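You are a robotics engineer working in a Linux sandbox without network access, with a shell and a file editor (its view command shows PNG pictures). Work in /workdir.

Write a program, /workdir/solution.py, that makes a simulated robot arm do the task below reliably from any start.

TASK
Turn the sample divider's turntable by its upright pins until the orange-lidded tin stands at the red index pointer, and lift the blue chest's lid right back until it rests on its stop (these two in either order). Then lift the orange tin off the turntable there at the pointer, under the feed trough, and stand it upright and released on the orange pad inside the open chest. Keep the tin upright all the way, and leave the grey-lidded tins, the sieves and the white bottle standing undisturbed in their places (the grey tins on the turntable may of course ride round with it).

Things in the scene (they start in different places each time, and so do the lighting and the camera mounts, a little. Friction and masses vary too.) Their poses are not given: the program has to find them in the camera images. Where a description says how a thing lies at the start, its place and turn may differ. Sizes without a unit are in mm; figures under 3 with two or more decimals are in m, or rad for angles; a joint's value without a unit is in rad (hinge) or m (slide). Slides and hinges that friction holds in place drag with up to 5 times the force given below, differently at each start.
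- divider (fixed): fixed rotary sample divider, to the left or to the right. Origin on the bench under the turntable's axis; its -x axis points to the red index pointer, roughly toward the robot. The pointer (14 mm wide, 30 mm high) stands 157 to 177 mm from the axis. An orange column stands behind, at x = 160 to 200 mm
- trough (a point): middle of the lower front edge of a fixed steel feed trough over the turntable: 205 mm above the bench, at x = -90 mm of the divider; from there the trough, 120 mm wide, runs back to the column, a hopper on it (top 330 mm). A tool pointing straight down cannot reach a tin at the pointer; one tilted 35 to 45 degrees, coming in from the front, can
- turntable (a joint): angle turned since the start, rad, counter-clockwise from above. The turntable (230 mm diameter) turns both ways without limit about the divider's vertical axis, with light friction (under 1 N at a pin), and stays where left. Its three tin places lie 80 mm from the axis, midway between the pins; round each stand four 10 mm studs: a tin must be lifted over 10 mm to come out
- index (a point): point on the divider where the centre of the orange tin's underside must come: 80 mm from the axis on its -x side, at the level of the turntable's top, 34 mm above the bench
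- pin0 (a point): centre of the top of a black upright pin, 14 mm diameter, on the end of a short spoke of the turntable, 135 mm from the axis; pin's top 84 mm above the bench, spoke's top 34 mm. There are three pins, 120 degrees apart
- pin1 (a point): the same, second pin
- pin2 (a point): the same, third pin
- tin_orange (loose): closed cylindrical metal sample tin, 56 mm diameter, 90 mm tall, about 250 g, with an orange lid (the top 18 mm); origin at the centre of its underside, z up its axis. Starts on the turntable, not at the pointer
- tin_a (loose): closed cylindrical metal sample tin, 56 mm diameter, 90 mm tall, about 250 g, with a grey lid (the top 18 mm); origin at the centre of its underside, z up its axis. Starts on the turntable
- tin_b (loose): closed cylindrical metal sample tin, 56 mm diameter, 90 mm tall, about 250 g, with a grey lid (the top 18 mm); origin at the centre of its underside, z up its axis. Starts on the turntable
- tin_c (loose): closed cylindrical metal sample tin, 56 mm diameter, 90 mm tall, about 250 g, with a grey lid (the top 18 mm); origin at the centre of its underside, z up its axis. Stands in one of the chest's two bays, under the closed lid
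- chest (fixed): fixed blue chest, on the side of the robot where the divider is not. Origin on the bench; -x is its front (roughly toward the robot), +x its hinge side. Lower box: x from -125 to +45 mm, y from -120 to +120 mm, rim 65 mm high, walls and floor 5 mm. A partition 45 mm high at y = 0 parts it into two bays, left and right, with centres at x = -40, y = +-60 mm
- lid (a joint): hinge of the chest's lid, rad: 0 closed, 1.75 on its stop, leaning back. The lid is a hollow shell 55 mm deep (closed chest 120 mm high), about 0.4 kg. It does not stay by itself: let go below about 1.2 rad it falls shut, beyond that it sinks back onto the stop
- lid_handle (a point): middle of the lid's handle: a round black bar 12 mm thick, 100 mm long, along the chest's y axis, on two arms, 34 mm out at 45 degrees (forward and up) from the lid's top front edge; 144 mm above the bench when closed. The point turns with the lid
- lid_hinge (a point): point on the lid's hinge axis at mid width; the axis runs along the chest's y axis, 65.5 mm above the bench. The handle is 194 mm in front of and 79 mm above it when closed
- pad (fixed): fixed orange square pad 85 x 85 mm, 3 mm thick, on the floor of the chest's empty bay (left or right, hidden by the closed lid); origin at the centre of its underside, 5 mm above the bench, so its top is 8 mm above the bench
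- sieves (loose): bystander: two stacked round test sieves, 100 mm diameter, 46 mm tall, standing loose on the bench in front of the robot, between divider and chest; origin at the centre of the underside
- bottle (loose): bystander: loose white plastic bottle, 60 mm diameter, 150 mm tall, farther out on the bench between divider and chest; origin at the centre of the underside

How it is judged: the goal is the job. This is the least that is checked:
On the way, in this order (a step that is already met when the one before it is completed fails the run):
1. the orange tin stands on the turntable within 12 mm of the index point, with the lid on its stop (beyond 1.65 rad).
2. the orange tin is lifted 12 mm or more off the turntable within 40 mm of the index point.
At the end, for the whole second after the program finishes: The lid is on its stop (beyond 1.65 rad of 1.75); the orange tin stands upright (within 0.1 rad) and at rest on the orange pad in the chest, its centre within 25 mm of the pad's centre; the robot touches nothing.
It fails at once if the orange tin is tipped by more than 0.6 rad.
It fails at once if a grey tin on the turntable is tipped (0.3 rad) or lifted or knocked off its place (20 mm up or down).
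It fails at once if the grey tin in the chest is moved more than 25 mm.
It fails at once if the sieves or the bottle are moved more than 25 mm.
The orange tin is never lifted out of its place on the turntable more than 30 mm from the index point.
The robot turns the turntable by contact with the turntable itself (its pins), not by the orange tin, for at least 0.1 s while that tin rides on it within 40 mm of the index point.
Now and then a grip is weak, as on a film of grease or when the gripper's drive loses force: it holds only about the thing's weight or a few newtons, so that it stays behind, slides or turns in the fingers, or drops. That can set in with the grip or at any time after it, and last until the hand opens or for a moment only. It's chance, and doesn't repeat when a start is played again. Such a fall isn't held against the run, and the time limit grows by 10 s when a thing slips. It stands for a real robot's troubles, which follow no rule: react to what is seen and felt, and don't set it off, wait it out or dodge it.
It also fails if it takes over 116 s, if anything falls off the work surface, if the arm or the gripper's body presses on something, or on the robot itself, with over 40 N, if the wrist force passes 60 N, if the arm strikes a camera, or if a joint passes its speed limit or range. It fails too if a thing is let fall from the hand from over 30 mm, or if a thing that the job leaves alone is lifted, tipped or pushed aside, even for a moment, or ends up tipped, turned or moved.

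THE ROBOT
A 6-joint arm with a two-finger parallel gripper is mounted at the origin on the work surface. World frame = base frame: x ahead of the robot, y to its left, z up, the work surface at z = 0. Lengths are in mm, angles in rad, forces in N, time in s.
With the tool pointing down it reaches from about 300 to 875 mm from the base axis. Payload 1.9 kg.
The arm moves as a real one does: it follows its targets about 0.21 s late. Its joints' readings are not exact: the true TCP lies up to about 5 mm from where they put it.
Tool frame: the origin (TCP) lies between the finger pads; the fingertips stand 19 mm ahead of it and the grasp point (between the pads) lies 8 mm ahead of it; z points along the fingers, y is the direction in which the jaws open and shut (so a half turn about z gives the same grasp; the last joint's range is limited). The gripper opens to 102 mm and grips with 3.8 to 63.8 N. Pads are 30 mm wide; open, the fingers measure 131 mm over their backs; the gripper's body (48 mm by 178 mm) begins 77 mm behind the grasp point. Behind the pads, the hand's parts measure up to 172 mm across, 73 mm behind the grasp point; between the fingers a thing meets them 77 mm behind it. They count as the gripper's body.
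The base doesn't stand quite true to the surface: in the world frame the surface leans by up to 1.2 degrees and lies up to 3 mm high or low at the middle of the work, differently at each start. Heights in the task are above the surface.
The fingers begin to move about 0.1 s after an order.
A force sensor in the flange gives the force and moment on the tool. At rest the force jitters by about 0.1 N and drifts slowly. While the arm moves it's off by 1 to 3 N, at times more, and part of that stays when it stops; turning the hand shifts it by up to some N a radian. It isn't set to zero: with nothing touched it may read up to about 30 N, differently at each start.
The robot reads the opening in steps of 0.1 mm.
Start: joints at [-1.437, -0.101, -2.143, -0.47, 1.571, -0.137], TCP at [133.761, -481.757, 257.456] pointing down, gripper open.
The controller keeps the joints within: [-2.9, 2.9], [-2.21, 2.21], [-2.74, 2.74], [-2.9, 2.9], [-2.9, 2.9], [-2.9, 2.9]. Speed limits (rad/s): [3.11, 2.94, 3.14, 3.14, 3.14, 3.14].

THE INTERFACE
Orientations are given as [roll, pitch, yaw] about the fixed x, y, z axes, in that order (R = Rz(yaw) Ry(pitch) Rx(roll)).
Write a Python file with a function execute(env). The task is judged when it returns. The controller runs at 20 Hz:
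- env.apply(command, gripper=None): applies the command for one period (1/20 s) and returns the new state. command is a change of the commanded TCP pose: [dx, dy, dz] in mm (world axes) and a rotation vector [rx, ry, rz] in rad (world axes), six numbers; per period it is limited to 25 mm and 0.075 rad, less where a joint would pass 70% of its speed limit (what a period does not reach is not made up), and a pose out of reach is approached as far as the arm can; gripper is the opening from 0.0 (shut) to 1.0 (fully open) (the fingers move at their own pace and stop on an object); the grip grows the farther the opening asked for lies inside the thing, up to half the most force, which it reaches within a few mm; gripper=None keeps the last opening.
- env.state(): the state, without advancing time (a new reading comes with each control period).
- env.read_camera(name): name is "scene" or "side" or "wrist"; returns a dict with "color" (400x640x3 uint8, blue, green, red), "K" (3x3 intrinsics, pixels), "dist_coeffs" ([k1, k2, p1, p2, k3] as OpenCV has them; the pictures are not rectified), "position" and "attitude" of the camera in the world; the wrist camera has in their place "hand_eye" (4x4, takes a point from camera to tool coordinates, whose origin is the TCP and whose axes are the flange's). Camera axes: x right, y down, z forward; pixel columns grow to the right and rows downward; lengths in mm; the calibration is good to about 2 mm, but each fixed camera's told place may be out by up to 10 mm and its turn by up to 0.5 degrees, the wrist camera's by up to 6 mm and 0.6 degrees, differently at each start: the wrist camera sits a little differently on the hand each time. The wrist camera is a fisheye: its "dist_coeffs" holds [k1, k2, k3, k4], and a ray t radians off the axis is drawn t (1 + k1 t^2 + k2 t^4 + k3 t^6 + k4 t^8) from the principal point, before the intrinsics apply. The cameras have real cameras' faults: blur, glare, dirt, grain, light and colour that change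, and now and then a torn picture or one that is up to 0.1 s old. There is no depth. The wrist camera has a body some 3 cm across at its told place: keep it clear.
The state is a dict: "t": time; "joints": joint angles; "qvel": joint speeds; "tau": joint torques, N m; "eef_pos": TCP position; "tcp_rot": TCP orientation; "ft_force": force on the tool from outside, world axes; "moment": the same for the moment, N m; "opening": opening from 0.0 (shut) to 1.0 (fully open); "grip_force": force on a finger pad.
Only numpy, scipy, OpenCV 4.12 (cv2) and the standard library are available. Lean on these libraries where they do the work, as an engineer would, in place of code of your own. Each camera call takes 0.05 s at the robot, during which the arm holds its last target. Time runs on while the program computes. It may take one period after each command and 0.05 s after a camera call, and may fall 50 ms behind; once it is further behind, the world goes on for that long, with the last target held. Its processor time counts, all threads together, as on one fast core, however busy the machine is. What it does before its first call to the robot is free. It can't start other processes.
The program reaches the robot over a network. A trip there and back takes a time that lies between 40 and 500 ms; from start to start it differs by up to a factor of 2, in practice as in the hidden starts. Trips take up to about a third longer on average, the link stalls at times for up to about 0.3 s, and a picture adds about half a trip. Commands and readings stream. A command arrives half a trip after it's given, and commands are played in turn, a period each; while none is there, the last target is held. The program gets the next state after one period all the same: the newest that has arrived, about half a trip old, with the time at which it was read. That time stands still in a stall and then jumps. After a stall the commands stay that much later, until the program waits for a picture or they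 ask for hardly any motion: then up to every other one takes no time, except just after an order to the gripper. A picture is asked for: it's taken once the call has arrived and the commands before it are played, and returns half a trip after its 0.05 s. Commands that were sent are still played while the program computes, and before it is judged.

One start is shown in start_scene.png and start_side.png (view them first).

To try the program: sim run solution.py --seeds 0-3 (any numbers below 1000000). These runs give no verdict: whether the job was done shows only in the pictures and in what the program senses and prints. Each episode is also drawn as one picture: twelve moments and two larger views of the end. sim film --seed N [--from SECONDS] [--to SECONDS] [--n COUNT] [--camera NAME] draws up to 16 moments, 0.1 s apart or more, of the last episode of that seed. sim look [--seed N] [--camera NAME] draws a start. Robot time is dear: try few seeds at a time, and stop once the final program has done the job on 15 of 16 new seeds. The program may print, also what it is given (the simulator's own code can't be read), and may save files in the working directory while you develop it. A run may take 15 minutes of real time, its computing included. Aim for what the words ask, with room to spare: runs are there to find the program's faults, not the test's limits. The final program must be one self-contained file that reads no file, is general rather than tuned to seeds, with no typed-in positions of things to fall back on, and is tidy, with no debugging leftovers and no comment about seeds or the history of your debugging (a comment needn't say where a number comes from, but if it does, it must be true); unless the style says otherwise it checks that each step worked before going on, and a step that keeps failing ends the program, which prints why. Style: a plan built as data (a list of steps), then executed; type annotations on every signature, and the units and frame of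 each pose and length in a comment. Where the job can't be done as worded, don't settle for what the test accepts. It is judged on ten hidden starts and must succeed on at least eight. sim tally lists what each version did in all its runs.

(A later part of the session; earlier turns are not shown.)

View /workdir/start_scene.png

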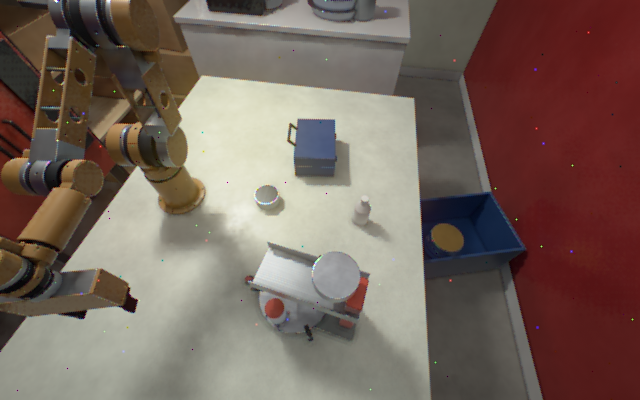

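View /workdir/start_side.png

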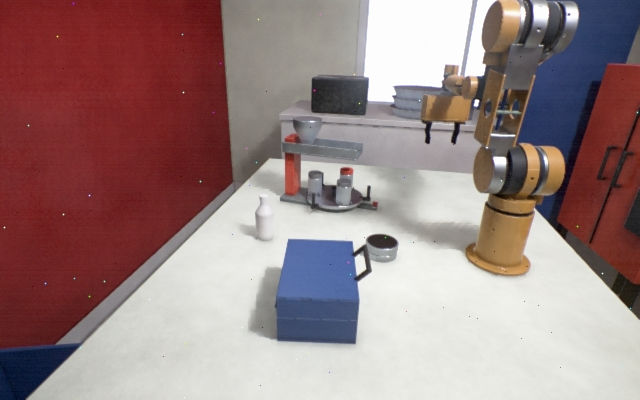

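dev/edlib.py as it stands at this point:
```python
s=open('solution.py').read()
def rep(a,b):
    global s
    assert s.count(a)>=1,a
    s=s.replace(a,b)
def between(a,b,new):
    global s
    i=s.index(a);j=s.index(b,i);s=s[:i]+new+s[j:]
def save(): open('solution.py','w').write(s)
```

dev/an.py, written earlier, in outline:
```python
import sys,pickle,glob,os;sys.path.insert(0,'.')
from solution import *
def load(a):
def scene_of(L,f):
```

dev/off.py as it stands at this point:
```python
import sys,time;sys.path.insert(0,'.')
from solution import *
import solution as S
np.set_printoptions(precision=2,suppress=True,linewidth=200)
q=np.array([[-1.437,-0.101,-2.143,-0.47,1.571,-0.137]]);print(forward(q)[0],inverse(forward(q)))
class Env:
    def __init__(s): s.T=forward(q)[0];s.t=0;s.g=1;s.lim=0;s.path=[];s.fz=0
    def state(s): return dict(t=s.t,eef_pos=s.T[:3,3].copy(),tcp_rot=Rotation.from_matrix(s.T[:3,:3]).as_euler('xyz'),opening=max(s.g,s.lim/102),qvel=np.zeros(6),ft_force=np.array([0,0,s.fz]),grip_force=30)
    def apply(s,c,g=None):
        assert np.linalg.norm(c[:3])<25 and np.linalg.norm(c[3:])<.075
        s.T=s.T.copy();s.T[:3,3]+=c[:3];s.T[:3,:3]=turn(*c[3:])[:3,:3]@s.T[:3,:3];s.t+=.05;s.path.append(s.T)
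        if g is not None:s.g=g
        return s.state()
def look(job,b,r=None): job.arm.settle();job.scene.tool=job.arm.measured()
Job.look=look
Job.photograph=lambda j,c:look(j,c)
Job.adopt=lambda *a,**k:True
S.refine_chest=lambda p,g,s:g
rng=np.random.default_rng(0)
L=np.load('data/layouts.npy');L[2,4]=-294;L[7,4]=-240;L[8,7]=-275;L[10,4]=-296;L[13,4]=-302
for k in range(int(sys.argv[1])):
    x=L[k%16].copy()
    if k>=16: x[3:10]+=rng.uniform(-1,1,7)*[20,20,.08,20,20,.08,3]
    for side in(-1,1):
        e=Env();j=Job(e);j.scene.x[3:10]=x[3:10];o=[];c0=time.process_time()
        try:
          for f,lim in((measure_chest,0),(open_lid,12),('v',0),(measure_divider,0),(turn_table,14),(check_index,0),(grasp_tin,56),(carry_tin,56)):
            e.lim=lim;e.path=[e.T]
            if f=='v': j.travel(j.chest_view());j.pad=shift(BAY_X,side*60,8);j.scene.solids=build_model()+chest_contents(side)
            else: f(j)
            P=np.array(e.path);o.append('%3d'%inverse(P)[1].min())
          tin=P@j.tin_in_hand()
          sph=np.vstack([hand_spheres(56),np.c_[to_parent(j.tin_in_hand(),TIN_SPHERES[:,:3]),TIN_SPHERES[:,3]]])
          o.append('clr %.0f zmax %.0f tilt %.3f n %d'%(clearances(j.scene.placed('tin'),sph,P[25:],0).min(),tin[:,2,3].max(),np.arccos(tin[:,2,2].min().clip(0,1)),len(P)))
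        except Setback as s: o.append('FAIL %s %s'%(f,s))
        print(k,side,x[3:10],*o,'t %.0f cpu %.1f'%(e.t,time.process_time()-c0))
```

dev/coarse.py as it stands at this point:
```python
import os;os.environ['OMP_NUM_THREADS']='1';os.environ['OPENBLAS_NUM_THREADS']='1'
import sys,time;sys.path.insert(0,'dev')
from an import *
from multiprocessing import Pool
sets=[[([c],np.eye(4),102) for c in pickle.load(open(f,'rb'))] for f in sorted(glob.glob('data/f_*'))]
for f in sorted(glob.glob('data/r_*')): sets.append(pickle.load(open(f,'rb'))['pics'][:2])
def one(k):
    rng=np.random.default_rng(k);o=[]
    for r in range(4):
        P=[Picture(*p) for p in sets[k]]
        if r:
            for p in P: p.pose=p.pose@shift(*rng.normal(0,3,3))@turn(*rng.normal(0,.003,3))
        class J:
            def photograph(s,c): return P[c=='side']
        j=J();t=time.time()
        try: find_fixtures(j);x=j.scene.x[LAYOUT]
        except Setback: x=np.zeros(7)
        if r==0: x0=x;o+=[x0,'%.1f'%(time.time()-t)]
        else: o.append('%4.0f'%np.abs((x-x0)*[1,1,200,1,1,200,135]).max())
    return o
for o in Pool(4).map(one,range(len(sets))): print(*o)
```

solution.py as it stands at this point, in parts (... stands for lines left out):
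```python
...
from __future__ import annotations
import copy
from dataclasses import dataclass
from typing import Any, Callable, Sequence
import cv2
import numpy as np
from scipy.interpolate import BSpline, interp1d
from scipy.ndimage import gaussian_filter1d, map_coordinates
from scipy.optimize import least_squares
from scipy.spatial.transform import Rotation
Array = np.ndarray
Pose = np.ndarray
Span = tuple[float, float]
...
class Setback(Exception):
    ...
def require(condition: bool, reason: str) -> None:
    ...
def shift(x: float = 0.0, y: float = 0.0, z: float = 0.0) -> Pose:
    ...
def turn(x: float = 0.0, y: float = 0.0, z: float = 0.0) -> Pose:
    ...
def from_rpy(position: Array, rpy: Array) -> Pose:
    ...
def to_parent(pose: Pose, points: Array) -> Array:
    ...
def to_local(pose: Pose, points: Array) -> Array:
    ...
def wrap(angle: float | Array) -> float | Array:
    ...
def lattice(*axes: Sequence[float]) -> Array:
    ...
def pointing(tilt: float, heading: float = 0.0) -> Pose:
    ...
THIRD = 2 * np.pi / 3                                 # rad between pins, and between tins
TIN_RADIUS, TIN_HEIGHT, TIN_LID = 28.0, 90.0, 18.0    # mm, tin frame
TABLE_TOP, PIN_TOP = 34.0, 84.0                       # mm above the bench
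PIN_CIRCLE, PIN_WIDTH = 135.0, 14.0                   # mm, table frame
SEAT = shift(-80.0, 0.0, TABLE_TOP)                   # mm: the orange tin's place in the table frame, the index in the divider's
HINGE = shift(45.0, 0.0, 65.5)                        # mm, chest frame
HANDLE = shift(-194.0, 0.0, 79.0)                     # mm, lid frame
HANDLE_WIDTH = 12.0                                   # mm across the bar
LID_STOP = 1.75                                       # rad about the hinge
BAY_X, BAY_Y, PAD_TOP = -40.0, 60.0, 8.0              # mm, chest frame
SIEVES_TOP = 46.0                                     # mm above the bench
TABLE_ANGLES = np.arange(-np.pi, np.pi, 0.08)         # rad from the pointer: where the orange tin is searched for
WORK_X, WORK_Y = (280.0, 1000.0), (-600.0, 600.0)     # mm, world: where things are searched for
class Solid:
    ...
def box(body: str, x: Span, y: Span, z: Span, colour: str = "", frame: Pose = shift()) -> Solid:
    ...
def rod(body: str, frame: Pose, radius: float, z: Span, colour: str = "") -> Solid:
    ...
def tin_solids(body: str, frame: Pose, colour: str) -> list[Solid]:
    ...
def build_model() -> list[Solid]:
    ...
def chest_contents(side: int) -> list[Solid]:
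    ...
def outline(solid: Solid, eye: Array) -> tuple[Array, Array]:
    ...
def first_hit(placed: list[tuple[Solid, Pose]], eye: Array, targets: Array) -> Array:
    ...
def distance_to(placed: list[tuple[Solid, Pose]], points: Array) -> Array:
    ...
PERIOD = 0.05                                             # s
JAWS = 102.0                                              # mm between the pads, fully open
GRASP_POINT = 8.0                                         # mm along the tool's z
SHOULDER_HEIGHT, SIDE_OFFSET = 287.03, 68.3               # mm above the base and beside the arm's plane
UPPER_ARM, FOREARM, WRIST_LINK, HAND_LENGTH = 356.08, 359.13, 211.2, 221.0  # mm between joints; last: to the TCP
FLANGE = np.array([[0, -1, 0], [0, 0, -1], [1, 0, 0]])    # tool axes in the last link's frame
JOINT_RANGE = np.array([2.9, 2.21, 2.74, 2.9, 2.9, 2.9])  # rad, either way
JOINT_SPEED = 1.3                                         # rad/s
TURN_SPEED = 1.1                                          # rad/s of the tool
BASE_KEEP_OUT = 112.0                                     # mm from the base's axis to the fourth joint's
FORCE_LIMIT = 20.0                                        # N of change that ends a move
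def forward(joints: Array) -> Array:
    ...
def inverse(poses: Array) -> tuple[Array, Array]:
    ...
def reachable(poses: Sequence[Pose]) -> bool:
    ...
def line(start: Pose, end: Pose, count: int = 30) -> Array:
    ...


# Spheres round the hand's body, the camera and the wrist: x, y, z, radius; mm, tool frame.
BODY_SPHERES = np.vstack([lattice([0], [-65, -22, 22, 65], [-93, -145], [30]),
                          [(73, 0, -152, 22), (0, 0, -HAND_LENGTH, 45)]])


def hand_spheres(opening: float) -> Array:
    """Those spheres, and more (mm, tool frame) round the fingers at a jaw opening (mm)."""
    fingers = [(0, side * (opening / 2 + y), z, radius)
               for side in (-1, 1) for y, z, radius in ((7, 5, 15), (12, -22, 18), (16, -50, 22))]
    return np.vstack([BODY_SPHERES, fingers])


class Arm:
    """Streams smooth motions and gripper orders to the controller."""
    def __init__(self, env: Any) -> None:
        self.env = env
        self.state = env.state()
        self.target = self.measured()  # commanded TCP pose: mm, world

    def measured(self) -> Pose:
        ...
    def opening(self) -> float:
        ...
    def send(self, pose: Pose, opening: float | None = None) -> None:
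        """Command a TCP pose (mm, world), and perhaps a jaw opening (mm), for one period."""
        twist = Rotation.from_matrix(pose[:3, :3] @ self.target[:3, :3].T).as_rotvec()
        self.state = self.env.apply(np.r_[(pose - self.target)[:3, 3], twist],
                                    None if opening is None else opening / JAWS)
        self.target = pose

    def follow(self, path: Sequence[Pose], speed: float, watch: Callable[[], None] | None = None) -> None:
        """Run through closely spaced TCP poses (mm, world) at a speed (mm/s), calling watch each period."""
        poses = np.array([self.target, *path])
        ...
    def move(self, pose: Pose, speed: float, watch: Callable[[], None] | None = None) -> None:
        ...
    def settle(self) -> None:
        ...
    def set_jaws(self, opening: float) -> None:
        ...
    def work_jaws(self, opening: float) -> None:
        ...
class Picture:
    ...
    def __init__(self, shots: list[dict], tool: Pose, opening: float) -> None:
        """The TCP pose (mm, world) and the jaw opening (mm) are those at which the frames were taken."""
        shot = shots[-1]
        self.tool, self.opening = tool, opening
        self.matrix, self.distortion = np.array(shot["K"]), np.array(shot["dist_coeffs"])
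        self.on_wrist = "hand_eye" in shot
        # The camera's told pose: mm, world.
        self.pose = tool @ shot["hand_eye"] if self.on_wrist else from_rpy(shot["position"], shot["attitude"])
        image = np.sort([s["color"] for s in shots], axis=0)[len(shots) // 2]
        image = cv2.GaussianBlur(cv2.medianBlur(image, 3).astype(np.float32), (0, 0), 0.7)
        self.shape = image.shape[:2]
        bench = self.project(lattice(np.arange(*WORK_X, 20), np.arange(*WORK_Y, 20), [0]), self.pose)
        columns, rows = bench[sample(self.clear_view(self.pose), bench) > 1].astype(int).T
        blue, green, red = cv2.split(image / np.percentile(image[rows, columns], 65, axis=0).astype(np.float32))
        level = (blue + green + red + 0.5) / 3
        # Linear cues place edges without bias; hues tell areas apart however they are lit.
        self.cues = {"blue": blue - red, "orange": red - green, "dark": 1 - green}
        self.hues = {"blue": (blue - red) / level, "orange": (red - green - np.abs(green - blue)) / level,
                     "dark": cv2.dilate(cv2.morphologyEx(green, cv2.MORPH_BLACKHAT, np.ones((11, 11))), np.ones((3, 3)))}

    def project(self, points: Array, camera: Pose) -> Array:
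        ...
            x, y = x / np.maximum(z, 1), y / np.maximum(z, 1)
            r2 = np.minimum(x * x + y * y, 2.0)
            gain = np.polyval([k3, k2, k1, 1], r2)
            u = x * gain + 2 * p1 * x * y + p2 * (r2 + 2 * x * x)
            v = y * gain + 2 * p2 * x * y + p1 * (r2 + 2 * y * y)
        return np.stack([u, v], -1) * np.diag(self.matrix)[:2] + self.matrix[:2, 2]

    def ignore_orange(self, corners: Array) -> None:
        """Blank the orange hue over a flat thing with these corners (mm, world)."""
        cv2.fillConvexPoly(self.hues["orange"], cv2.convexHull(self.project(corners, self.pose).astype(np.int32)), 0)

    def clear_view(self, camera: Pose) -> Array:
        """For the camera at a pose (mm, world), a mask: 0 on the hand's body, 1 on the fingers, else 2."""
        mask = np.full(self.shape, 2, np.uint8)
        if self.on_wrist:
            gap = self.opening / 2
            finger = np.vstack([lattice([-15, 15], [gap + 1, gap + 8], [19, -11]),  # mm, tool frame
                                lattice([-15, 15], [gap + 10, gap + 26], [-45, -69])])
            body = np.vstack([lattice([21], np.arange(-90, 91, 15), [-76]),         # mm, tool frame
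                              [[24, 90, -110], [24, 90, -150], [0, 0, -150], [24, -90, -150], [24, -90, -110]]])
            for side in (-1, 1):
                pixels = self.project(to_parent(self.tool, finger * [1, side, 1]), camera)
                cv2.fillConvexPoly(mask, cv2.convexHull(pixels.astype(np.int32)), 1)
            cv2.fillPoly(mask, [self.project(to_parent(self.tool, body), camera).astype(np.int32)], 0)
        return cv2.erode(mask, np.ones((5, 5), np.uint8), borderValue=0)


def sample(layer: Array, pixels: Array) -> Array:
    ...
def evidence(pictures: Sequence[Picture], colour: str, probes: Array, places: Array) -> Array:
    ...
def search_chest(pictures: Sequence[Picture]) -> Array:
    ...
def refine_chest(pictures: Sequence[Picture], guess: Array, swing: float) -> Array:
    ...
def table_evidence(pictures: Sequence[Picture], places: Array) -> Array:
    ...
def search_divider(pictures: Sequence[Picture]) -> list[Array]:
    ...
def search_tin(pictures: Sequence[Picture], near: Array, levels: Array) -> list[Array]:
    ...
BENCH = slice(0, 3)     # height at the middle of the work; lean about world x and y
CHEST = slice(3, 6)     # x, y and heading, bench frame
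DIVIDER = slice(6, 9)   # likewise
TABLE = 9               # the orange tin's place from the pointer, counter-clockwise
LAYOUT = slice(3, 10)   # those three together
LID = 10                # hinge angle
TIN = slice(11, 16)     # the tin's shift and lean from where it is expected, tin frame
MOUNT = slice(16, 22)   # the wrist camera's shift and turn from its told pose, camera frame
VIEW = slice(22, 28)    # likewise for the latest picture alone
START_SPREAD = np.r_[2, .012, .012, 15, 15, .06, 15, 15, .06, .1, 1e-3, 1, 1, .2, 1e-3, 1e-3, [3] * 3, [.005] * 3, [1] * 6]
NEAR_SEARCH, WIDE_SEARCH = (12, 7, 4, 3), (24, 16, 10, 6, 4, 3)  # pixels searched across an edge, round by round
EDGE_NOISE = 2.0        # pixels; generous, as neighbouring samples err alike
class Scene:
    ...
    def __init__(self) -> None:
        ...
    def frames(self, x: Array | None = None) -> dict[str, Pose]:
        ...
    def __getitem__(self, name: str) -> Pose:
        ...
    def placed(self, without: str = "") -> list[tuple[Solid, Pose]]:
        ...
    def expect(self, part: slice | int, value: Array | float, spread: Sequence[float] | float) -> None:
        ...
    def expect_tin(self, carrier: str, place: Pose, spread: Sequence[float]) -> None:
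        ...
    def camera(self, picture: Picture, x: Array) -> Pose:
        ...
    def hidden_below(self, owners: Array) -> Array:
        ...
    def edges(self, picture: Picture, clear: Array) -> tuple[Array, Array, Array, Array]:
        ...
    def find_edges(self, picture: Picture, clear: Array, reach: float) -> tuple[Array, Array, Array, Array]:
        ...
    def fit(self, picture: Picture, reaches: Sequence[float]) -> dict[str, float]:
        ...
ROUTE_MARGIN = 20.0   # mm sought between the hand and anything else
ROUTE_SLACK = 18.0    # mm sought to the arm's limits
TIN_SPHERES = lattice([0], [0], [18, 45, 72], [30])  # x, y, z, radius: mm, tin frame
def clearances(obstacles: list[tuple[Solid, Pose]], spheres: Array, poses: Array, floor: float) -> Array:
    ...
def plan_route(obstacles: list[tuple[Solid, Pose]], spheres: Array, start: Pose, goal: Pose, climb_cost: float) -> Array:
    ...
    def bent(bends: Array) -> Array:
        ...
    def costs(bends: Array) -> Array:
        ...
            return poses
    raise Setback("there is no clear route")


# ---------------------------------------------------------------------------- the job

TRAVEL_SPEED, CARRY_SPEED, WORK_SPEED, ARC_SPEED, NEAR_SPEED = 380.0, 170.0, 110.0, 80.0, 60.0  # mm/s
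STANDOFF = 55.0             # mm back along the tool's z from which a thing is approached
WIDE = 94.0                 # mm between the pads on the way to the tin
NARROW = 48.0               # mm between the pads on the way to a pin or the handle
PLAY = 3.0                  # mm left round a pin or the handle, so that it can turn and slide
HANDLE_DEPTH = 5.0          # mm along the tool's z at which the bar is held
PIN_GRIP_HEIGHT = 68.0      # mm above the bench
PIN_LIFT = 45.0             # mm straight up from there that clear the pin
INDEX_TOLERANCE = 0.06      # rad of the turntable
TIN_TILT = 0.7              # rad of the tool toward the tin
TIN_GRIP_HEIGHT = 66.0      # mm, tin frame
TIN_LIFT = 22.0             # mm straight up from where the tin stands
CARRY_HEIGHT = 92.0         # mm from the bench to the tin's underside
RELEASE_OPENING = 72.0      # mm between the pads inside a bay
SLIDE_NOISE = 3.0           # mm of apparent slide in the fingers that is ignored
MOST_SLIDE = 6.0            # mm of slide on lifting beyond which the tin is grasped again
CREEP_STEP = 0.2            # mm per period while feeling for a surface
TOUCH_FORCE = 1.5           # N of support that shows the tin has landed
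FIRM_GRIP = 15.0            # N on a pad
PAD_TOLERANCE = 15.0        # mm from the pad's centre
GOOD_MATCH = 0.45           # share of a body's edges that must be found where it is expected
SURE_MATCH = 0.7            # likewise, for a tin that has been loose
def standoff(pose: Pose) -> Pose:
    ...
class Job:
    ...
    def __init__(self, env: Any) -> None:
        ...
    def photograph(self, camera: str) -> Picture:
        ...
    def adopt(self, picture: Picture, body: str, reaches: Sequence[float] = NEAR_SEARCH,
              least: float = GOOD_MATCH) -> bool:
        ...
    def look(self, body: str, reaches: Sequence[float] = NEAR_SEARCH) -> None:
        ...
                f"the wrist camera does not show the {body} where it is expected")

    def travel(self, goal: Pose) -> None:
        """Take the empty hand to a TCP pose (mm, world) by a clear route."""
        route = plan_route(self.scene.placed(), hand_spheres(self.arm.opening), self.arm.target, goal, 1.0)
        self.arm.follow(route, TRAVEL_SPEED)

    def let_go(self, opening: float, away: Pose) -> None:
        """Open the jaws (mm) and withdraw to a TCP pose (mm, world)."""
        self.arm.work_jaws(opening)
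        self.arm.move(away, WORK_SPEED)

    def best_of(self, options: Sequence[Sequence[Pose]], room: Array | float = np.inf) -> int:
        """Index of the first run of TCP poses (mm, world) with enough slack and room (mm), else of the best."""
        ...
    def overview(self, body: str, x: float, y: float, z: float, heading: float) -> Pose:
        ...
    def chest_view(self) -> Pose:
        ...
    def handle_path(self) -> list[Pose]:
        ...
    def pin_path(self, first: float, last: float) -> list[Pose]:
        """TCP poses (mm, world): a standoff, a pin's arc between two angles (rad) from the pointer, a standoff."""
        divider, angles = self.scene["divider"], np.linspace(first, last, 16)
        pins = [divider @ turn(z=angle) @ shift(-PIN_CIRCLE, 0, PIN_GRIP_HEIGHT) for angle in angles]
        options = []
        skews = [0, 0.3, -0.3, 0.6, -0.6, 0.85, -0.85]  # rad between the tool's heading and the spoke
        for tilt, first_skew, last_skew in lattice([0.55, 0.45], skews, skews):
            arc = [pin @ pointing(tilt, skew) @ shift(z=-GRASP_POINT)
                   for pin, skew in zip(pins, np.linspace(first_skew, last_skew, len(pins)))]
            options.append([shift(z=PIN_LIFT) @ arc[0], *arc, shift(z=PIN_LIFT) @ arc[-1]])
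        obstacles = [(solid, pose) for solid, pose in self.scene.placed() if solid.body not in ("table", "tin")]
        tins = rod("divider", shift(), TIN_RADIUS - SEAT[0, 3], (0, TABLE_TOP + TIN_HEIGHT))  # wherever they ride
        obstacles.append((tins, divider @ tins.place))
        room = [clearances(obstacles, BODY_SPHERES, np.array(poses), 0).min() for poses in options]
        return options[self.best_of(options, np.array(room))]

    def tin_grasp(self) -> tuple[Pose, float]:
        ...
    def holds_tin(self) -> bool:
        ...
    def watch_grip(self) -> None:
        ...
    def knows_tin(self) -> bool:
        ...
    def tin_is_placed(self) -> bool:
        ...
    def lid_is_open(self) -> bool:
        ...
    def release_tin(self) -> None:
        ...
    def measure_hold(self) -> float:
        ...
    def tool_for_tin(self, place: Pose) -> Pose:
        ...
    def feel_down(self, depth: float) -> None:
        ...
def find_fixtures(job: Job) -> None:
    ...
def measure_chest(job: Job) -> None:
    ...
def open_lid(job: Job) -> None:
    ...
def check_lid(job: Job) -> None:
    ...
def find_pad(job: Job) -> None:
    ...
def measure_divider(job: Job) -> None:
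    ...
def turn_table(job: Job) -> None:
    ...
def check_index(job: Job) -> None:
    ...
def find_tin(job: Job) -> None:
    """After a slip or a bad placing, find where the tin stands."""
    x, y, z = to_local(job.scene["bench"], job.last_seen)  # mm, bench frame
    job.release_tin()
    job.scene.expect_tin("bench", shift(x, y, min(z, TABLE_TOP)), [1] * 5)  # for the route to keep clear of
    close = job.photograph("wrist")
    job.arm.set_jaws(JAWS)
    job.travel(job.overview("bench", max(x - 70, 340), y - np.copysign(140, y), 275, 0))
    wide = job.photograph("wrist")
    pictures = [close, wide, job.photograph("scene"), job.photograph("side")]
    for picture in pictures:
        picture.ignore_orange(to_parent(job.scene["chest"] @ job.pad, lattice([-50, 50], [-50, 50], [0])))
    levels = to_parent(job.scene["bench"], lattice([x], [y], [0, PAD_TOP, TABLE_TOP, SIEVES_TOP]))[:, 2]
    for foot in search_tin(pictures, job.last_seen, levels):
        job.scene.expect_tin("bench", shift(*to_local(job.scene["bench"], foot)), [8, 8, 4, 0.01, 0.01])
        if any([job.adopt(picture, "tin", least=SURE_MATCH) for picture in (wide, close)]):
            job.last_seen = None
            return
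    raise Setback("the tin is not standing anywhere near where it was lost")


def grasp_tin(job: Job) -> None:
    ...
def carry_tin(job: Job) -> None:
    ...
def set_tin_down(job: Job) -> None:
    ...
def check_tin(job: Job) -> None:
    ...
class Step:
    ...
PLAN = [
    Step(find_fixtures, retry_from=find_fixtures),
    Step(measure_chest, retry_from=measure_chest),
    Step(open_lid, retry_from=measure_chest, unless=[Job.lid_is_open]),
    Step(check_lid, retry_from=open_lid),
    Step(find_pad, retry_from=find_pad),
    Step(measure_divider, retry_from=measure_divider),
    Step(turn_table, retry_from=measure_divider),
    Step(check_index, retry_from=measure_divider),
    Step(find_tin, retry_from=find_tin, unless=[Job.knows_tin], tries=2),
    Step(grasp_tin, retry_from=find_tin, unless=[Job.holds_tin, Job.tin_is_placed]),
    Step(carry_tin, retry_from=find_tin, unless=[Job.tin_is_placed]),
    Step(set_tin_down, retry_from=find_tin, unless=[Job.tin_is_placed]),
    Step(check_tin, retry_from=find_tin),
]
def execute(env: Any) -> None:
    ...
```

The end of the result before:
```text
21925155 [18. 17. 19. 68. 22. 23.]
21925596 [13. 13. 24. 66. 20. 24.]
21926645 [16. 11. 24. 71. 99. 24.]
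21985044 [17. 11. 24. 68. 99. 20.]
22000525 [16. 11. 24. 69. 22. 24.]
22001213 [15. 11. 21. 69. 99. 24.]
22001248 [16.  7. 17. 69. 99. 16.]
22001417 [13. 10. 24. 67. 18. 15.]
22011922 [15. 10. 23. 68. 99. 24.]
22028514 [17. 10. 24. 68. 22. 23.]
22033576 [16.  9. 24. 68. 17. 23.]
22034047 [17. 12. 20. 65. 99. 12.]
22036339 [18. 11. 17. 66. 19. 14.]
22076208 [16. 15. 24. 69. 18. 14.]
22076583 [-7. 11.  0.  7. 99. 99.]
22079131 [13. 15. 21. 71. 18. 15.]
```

```bash
cd /workdir; python3 - <<'E'
import sys;sys.path.insert(0,'dev')
from edlib import *
rep('''  # commanded TCP pose: mm, world
''','''  # commanded TCP pose: mm, world
        self.ordered = self.opening    # commanded jaw opening, mm
''')
rep('''        self.target = pose

''','''        self.target = pose
        if opening is not None:
            self.ordered = opening

''')
between('        route = plan_route(self.scene.placed(), hand','\n    def let_go','''        spheres = hand_spheres(self.arm.opening, self.arm.ordered)  # the jaws may still be moving
        route = plan_route(self.scene.placed(), spheres, self.arm.target, goal, 1.0)
        length = np.linalg.norm(np.diff(route[:, :3, 3], axis=0), axis=1).sum()
        self.arm.follow(route, np.clip(length / LEAST_TRAVEL_TIME, NEAR_SPEED, TRAVEL_SPEED))
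''')
rep('STANDOFF = 55.0 ','LEAST_TRAVEL_TIME = 1.3     # s; short routes are taken slowly, or smoothing would cut their bends\nSTANDOFF = 55.0 ')
rep('''def hand_spheres(opening: float) -> Array:
    """Those spheres, and more (mm, tool frame) round the fingers at a jaw opening (mm)."""
    fingers = [(0, side * (opening / 2 + y), z, radius)
''','''def hand_spheres(*openings: float) -> Array:
    """Those spheres, and more (mm, tool frame) round the fingers at each jaw opening (mm)."""
    fingers = [(0, side * (opening / 2 + y), z, radius) for opening in openings
''')
rep('''        for tilt, first_skew, last_skew in lattice([0.55, 0.45], skews, skews):''','''        choices = lattice([0.55, 0.45], skews, skews)
        for tilt, first_skew, last_skew in choices:''')
rep('''        return options[self.best_of(options, np.array(room))]''','''        askew = np.abs(choices[:, 1:]).max(1)  # skewed pads wedge the pin, so skew counts as lost room
        return options[self.best_of(options, np.minimum(room, ROUTE_SLACK) - 12 * askew)]''')
rep('self.cues = {"blue": blue - red,','self.cues = {"blue": blue - 1.3 * red,')
between('    def ignore_orange','    def clear_view','''    def ignore_orange(self, solid: Solid, pose: Pose) -> None:
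        """Blank the orange hue over and just round a solid at a pose (mm, world)."""
        points = to_parent(pose, lattice([-1, 0, 1], [-1, 0, 1], [-1, 0, 1]) * (solid.half + 8))
        cv2.fillConvexPoly(self.hues["orange"], cv2.convexHull(self.project(points, self.pose).astype(np.int32)), 0)

''')
between('    for picture in pictures:\n        picture.ignore','    levels =','''    for solid, pose in job.scene.placed(without="tin"):
        if solid.colour == "orange":
            for picture in pictures:
                picture.ignore_orange(solid, pose)
''')
save()
s=open('/workdir/dev/off.py').read()
s=s.replace('j.tin_in_hand()','j.held').replace("""P=np.array(e.path);o.append('%3d'%inverse(P)[1].min())""","""P=np.array(e.path);o.append('%3d'%inverse(P)[1].min())
            if f in(check_index,measure_divider,measure_chest): o.append('(%.0f)'%clearances(j.scene.placed(),hand_spheres(j.arm.ordered),P[8:],0).min())
            if f==turn_table: o.append('(%.0f)'%clearances([q for q in j.scene.placed() if q[0].body=='divider'],hand_spheres(48),P,0).min())""")
s=s.replace("L[13,4]=-302","L[13,4]=-302;L[1,3:10]=[567,-199,.03,517.5,177.6,-.06,-1.4];L[3,3:10]=[630,211,.03,493,-354,-.17,1.2]").replace("for side in(-1,1):","for side in((-1,1)[k%2],):")
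open('/workdir/dev/off.py','w').write(s)
E
OMP_NUM_THREADS=1 python3 dev/off.py 48 | tail -n +5 | cut -c1-5,30-
cat > dev/shares.py <<'E'
import os;os.environ['OMP_NUM_THREADS']='1';os.environ['OPENBLAS_NUM_THREADS']='1'
import sys;sys.path.insert(0,'dev')
from an import *
from multiprocessing import Pool
need=dict(measure_chest='lid',open_lid='lid',check_lid='lid',find_pad='chest',measure_divider='table',turn_table='table',check_index='tin',grasp_tin='tin',set_tin_down='tin',check_tin='tin')
def one(n):
    L=pickle.load(open(n,'rb'));o=[];seen=set()
    for f in L['fits']:
        if f['step'] in need and f['pic'] not in seen:
            seen.add(f['pic']);S,p=scene_of(L,f);S.x,S.covariance=f['pre'][0].copy(),f['pre'][1].copy()
            r=S.fit(p,f['reaches']);o.append('%3d'%(100*r[need[f['step']]]))
    return n[7:15]+' '+' '.join(o[:14])
print('\n'.join(Pool(4).map(one,sorted(glob.glob('data/r_*'),key=os.path.getmtime)[-int(sys.argv[1]):])))
E
python3 dev/shares.py 17
```

```text
0 -1   524.21 -247.56    0.04   -1.11] 121 (19)  34  51  35 (68)  18 (20)  36 (18)  36  22 clr 13 zmax 98 tilt 0.016 n 101 t 39 cpu 7.0
1 1 [ 517.5   177.6    -0.06   -1.4 ]  97 (66)  60  68  32 (68)   6 (13)  12 (13)  29  15 clr 11 zmax 96 tilt 0.015 n 100 t 40 cpu 5.6
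2 -1   571.82  172.61   -0.16    0.98] 129 (66)  25  26  59 (68)  29 (25)  80 (18)  80  44 clr 11 zmax 116 tilt 0.016 n 118 t 39 cpu 4.5
3 1 [ 493.   -354.     -0.17    1.2 ] 151 (19)  37  37  64 (68)  41 (24)  52 (19)  62  18 clr 16 zmax 97 tilt 0.003 n 109 t 39 cpu 5.9
4 -1   525.82 -238.     -0.08   -1.11]  66 (19)  32  66  58 (46)  15 (25)  28 (19)  28  16 clr 15 zmax 99 tilt 0.014 n 85 t 38 cpu 5.3
5 1 [ 563.17  117.24   -0.04    0.63]  95 (66)  52  68  86 (68)  24 (19)  44 (19)  44  18 clr 17 zmax 96 tilt 0.003 n 70 t 36 cpu 5.2
6 -1   594.31 -171.32   -0.09   -1.27]  84 (19)  29  59  84 (68)  55 (24)  69 (19)  69  48 clr 18 zmax 96 tilt 0.001 n 69 t 37 cpu 4.1
7 1 [ 558.02  204.48    0.1    -1.3 ] 145 (66)  20  20 100 (68)  39 (22)  36 (18)  63  28 clr 18 zmax 96 tilt 0.001 n 80 t 37 cpu 3.3
8 -1   562.33 -275.      0.14    0.7 ] 125 (17)  30  48  59 (68)  40 (25)  69 (18)  96  66 clr 11 zmax 101 tilt 0.016 n 99 t 38 cpu 4.5
9 1 [ 439.16  321.23   -0.17    1.17]  66 (66)  20  66  18 (65)  17 (19)  69 (18)  69  17 clr 14 zmax 137 tilt 0.006 n 107 t 38 cpu 7.5
10 -14  566.21  236.14   -0.14    1.11] 126 (66)  26 108  59 (65)  37 (25) 103 (18) 103  65 clr 8 zmax 119 tilt 0.017 n 120 t 39 cpu 4.2
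11 1   593.   -203.6    -0.12   -1.38] 198 (18)  20  20 135 (68)  66 (24)  77 (19)  77  54 clr 16 zmax 121 tilt 0.001 n 109 t 40 cpu 4.7
12 -19  476.31 -297.94    0.18   -0.97] 114 (19)  28  69  32 (67)  19 (21)  54 (18)  54  19 clr 9 zmax 96 tilt 0.017 n 123 t 40 cpu 5.8
13 1   471.63  328.12   -0.18    1.09] 167 (66)  39  39  41 (63)  19 (25)  97 (18)  97  18 clr 10 zmax 96 tilt 0.017 n 122 t 39 cpu 4.8
14 -1   517.   -266.53   -0.02   -1.46] 165 (18)  21  21  41 (68)  17 (25)  37 (19)  37  22 clr 12 zmax 101 tilt 0.016 n 103 t 40 cpu 5.6
15 1   542.82 -225.35   -0.06   -1.34] 137 (19)  43  43  70 (68)  18 (25)  38 (19)  38  32 clr 10 zmax 126 tilt 0.016 n 113 t 40 cpu 5.1
16 -1   504.87 -235.02    0.11   -0.47] 131 (18)  44  52  46 (68)  20 (18)  38 (19)  38  12 clr 9 zmax 118 tilt 0.010 n 93 t 38 cpu 6.4
17 1   530.13  157.71   -0.     -4.2 ] 112 (66)  37  65  57 (68)  10 (21)  26 (19)  26  16 clr 13 zmax 96 tilt 0.015 n 99 t 40 cpu 4.6
18 -14  573.48  164.6    -0.17   -1.85] 149 (66)  32  46  59 (68)  39 (17)  39 (19)  78  26 clr 17 zmax 98 tilt 0.003 n 99 t 40 cpu 5.6
19 1   497.62 -358.65   -0.09    4.09] 138 (19)  47  47  56 (68)  51 (16)  77 (18)  77  15 clr 13 zmax 103 tilt 0.002 n 112 t 50 cpu 8.1
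20 -14  521.38 -252.6    -0.04   -0.96]  69 (19)  32  69  47 (62)  18 (23)  32 (19)  32  17 clr 15 zmax 107 tilt 0.014 n 89 t 38 cpu 5.1
21 1   580.53  111.55   -0.03   -0.44]  96 (66)  19  77  96 (68)  34 (25)  33 (18)  57  27 clr 18 zmax 96 tilt 0.001 n 68 t 35 cpu 3.4
22 -12  609.92 -182.23   -0.07   -3.77]  86 (23)  31  58  86 (68)  82 (18)  86 (19)  87  64 clr 18 zmax 97 tilt 0.001 n 70 t 47 cpu 5.7
23 1   573.08  186.83    0.07   -3.4 ] 147 (66)  32  40 110 (68)  48 (18)  70 (18)  70  35 clr 18 zmax 97 tilt 0.001 n 77 t 48 cpu 6.1
24 -1   544.42 -278.82    0.09   -1.75] 129 (18)  37  48  50 (68)  30 (24)  78 (18)  78  53 clr 11 zmax 100 tilt 0.016 n 102 t 40 cpu 5.0
25 1   427.14  338.91   -0.2    -1.2 ]  76 (66)  39  76  60 (60) FAIL <function turn_table at 0x7ff39017c5e0> no pose for it is both reachable and clear t 18 cpu 0.8
26 -13  584.4   236.14   -0.15    1.83] 115 (66)  80 108  74 (63)  51 (24) 120 (18) 120  68 clr 9 zmax 120 tilt 0.017 n 120 t 40 cpu 4.2
27 1   603.31 -203.7    -0.11    0.33] 214 (17)  24  24 144 (68) 105 (27)  87 (19)  87  62 clr 15 zmax 119 tilt 0.002 n 111 t 38 cpu 5.4
28 -13  493.59 -313.34    0.22    1.59] 114 (19)  27  66  48 (67)  30 (19)  28 (18)  85  45 clr 9 zmax 96 tilt 0.016 n 123 t 41 cpu 5.5
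29 1   490.88  346.41   -0.24    3.93] 202 (66)  20  20  59 (61)  18 (19)  37 (18) 133  50 clr 10 zmax 98 tilt 0.016 n 126 t 49 cpu 7.5
30 -1   506.29 -254.46    0.05   -2.86] 186 (19)  35  35  18 (67)  15 (16)  25 (19)  25  18 clr 11 zmax 102 tilt 0.016 n 104 t 51 cpu 7.9
31 1   524.44 -216.07   -0.04   -4.17] 133 (18)  38  40  49 (68)  16 (16)  18 (19)  28  14 clr 11 zmax 114 tilt 0.009 n 95 t 41 cpu 5.9
32 -19  524.72 -230.39   -0.03    0.94] 116 (18)  28  44  47 (68)  17 (23)  22 (19)  24  19 clr 12 zmax 96 tilt 0.016 n 97 t 38 cpu 4.8
33 1   536.14  180.09   -0.1    -2.95]  85 (66)  51  82  39 (68)  14 (17)  18 (19)  48  18 clr 12 zmax 97 tilt 0.016 n 97 t 49 cpu 7.0
34 -16  563.35  176.05   -0.15    2.84] 143 (66)  31  37  53 (68)  31 (17)  73 (18)  73  34 clr 11 zmax 126 tilt 0.017 n 117 t 50 cpu 5.9
35 1   505.72 -348.94   -0.1     0.42] 151 (19)  37  37  61 (68)  36 (25)  59 (19)  74  17 clr 17 zmax 100 tilt 0.002 n 108 t 38 cpu 4.7
36 -11  511.64 -241.74   -0.01   -3.85]  61 (18)  20  61  32 (68)  14 (16)  18 (19)  18  16 clr 13 zmax 112 tilt 0.016 n 94 t 48 cpu 8.6
37 1   543.56  111.84   -0.11    1.55] 113 (66)  29  58  55 (68)   8 (19)  30 (19)  30  16 clr 12 zmax 97 tilt 0.015 n 98 t 39 cpu 5.8
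38 -1   579.38 -156.73   -0.16   -1.99]  76 (19)  18  63  76 (68)  46 (24)  48 (19)  52  37 clr 18 zmax 96 tilt 0.000 n 67 t 38 cpu 5.4
39 1   569.04  196.84    0.06    0.88] 151 (66)  27  27 102 (68)  44 (24)  71 (18)  71  32 clr 18 zmax 96 tilt 0.001 n 79 t 37 cpu 4.9
40 -12  582.13 -282.36    0.09    2.98] 141 (19)  34  34  87 (68)  68 (18)  91 (18) 112  87 clr 12 zmax 100 tilt 0.016 n 100 t 49 cpu 8.2
41 1   456.18  331.16   -0.12   -0.35]  80 (66)  46  80  35 (67)  13 (19)  17 (18)  77  19 clr 10 zmax 96 tilt 0.016 n 114 t 37 cpu 5.5
42 -17  552.89  231.97   -0.07    1.47] 119 (66)  27 119  58 (52)  18 (24)  83 (18)  83  51 clr 10 zmax 120 tilt 0.017 n 122 t 40 cpu 4.0
43 1   593.94 -220.04   -0.04   -0.95] 198 (17)  22  22 117 (68)  71 (25)  85 (18)  85  53 clr 15 zmax 120 tilt 0.002 n 111 t 40 cpu 5.0
44 -17  479.9  -305.15    0.13    0.06]  98 (19)  37  76  41 (68)  17 (29)  18 (19)  51  22 clr 10 zmax 96 tilt 0.017 n 124 t 38 cpu 5.3
45 1   490.13  311.01   -0.18    2.56] 157 (66)  23  23  48 (65)  18 (18)  97 (18)  97  43 clr 10 zmax 97 tilt 0.016 n 119 t 50 cpu 7.3
46 -17  526.03 -283.02   -0.04    0.78] 160 (18)  39  39  54 (68)  18 (24)  43 (19)  52  39 clr 12 zmax 102 tilt 0.016 n 103 t 38 cpu 5.1
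47 1   559.43 -240.25   -0.13   -3.92] 140 (17)  37  37 102 (68)  53 (19)  58 (19)  59  30 clr 17 zmax 97 tilt 0.001 n 97 t 48 cpu 8.5
21925155  93 100 100 100  77  80 100 100  96 100 100  92
21925596  95 100 100  98  68  69 100 100 100  89  72  81
21926645  95  97  97  98  91  70 100  92  84 100  94  74
21985044  95  97 100  97  83  85 100 100 100  91  93 100
22000525  93  93 100 100  74  58  97  90  79 100 100 100
22001213  94  97 100 100  89  89  94 100 100  89  84  96
22001248  95  95 100  96  79  89  82  97  96  86  81  77
22001417  97  97 100 100  65  92 100 100 100  91  93 100
22011922  95  97 100 100  89  87 100 100 100  92  85  92
22028514  95 100  97  98  81  93 100 100 100
22033576  95  95 100 100  65  90 100 100  65 100 100 100  96 100
22034047  95  97 100  97  72  77 100 100  93  89  66  27  27
22036339  93 100 100  98  81  83  97  97  82 100  97 100  97 100
22068230  85 100  95  92  95
22076208  94 100 100  97  69  88 100 100 100
22076583  95  95 100 100  91  71   0   0  90   0   0  89   0   0
22079131  94 100 100  96  79  86  97 100  89   0   0
```

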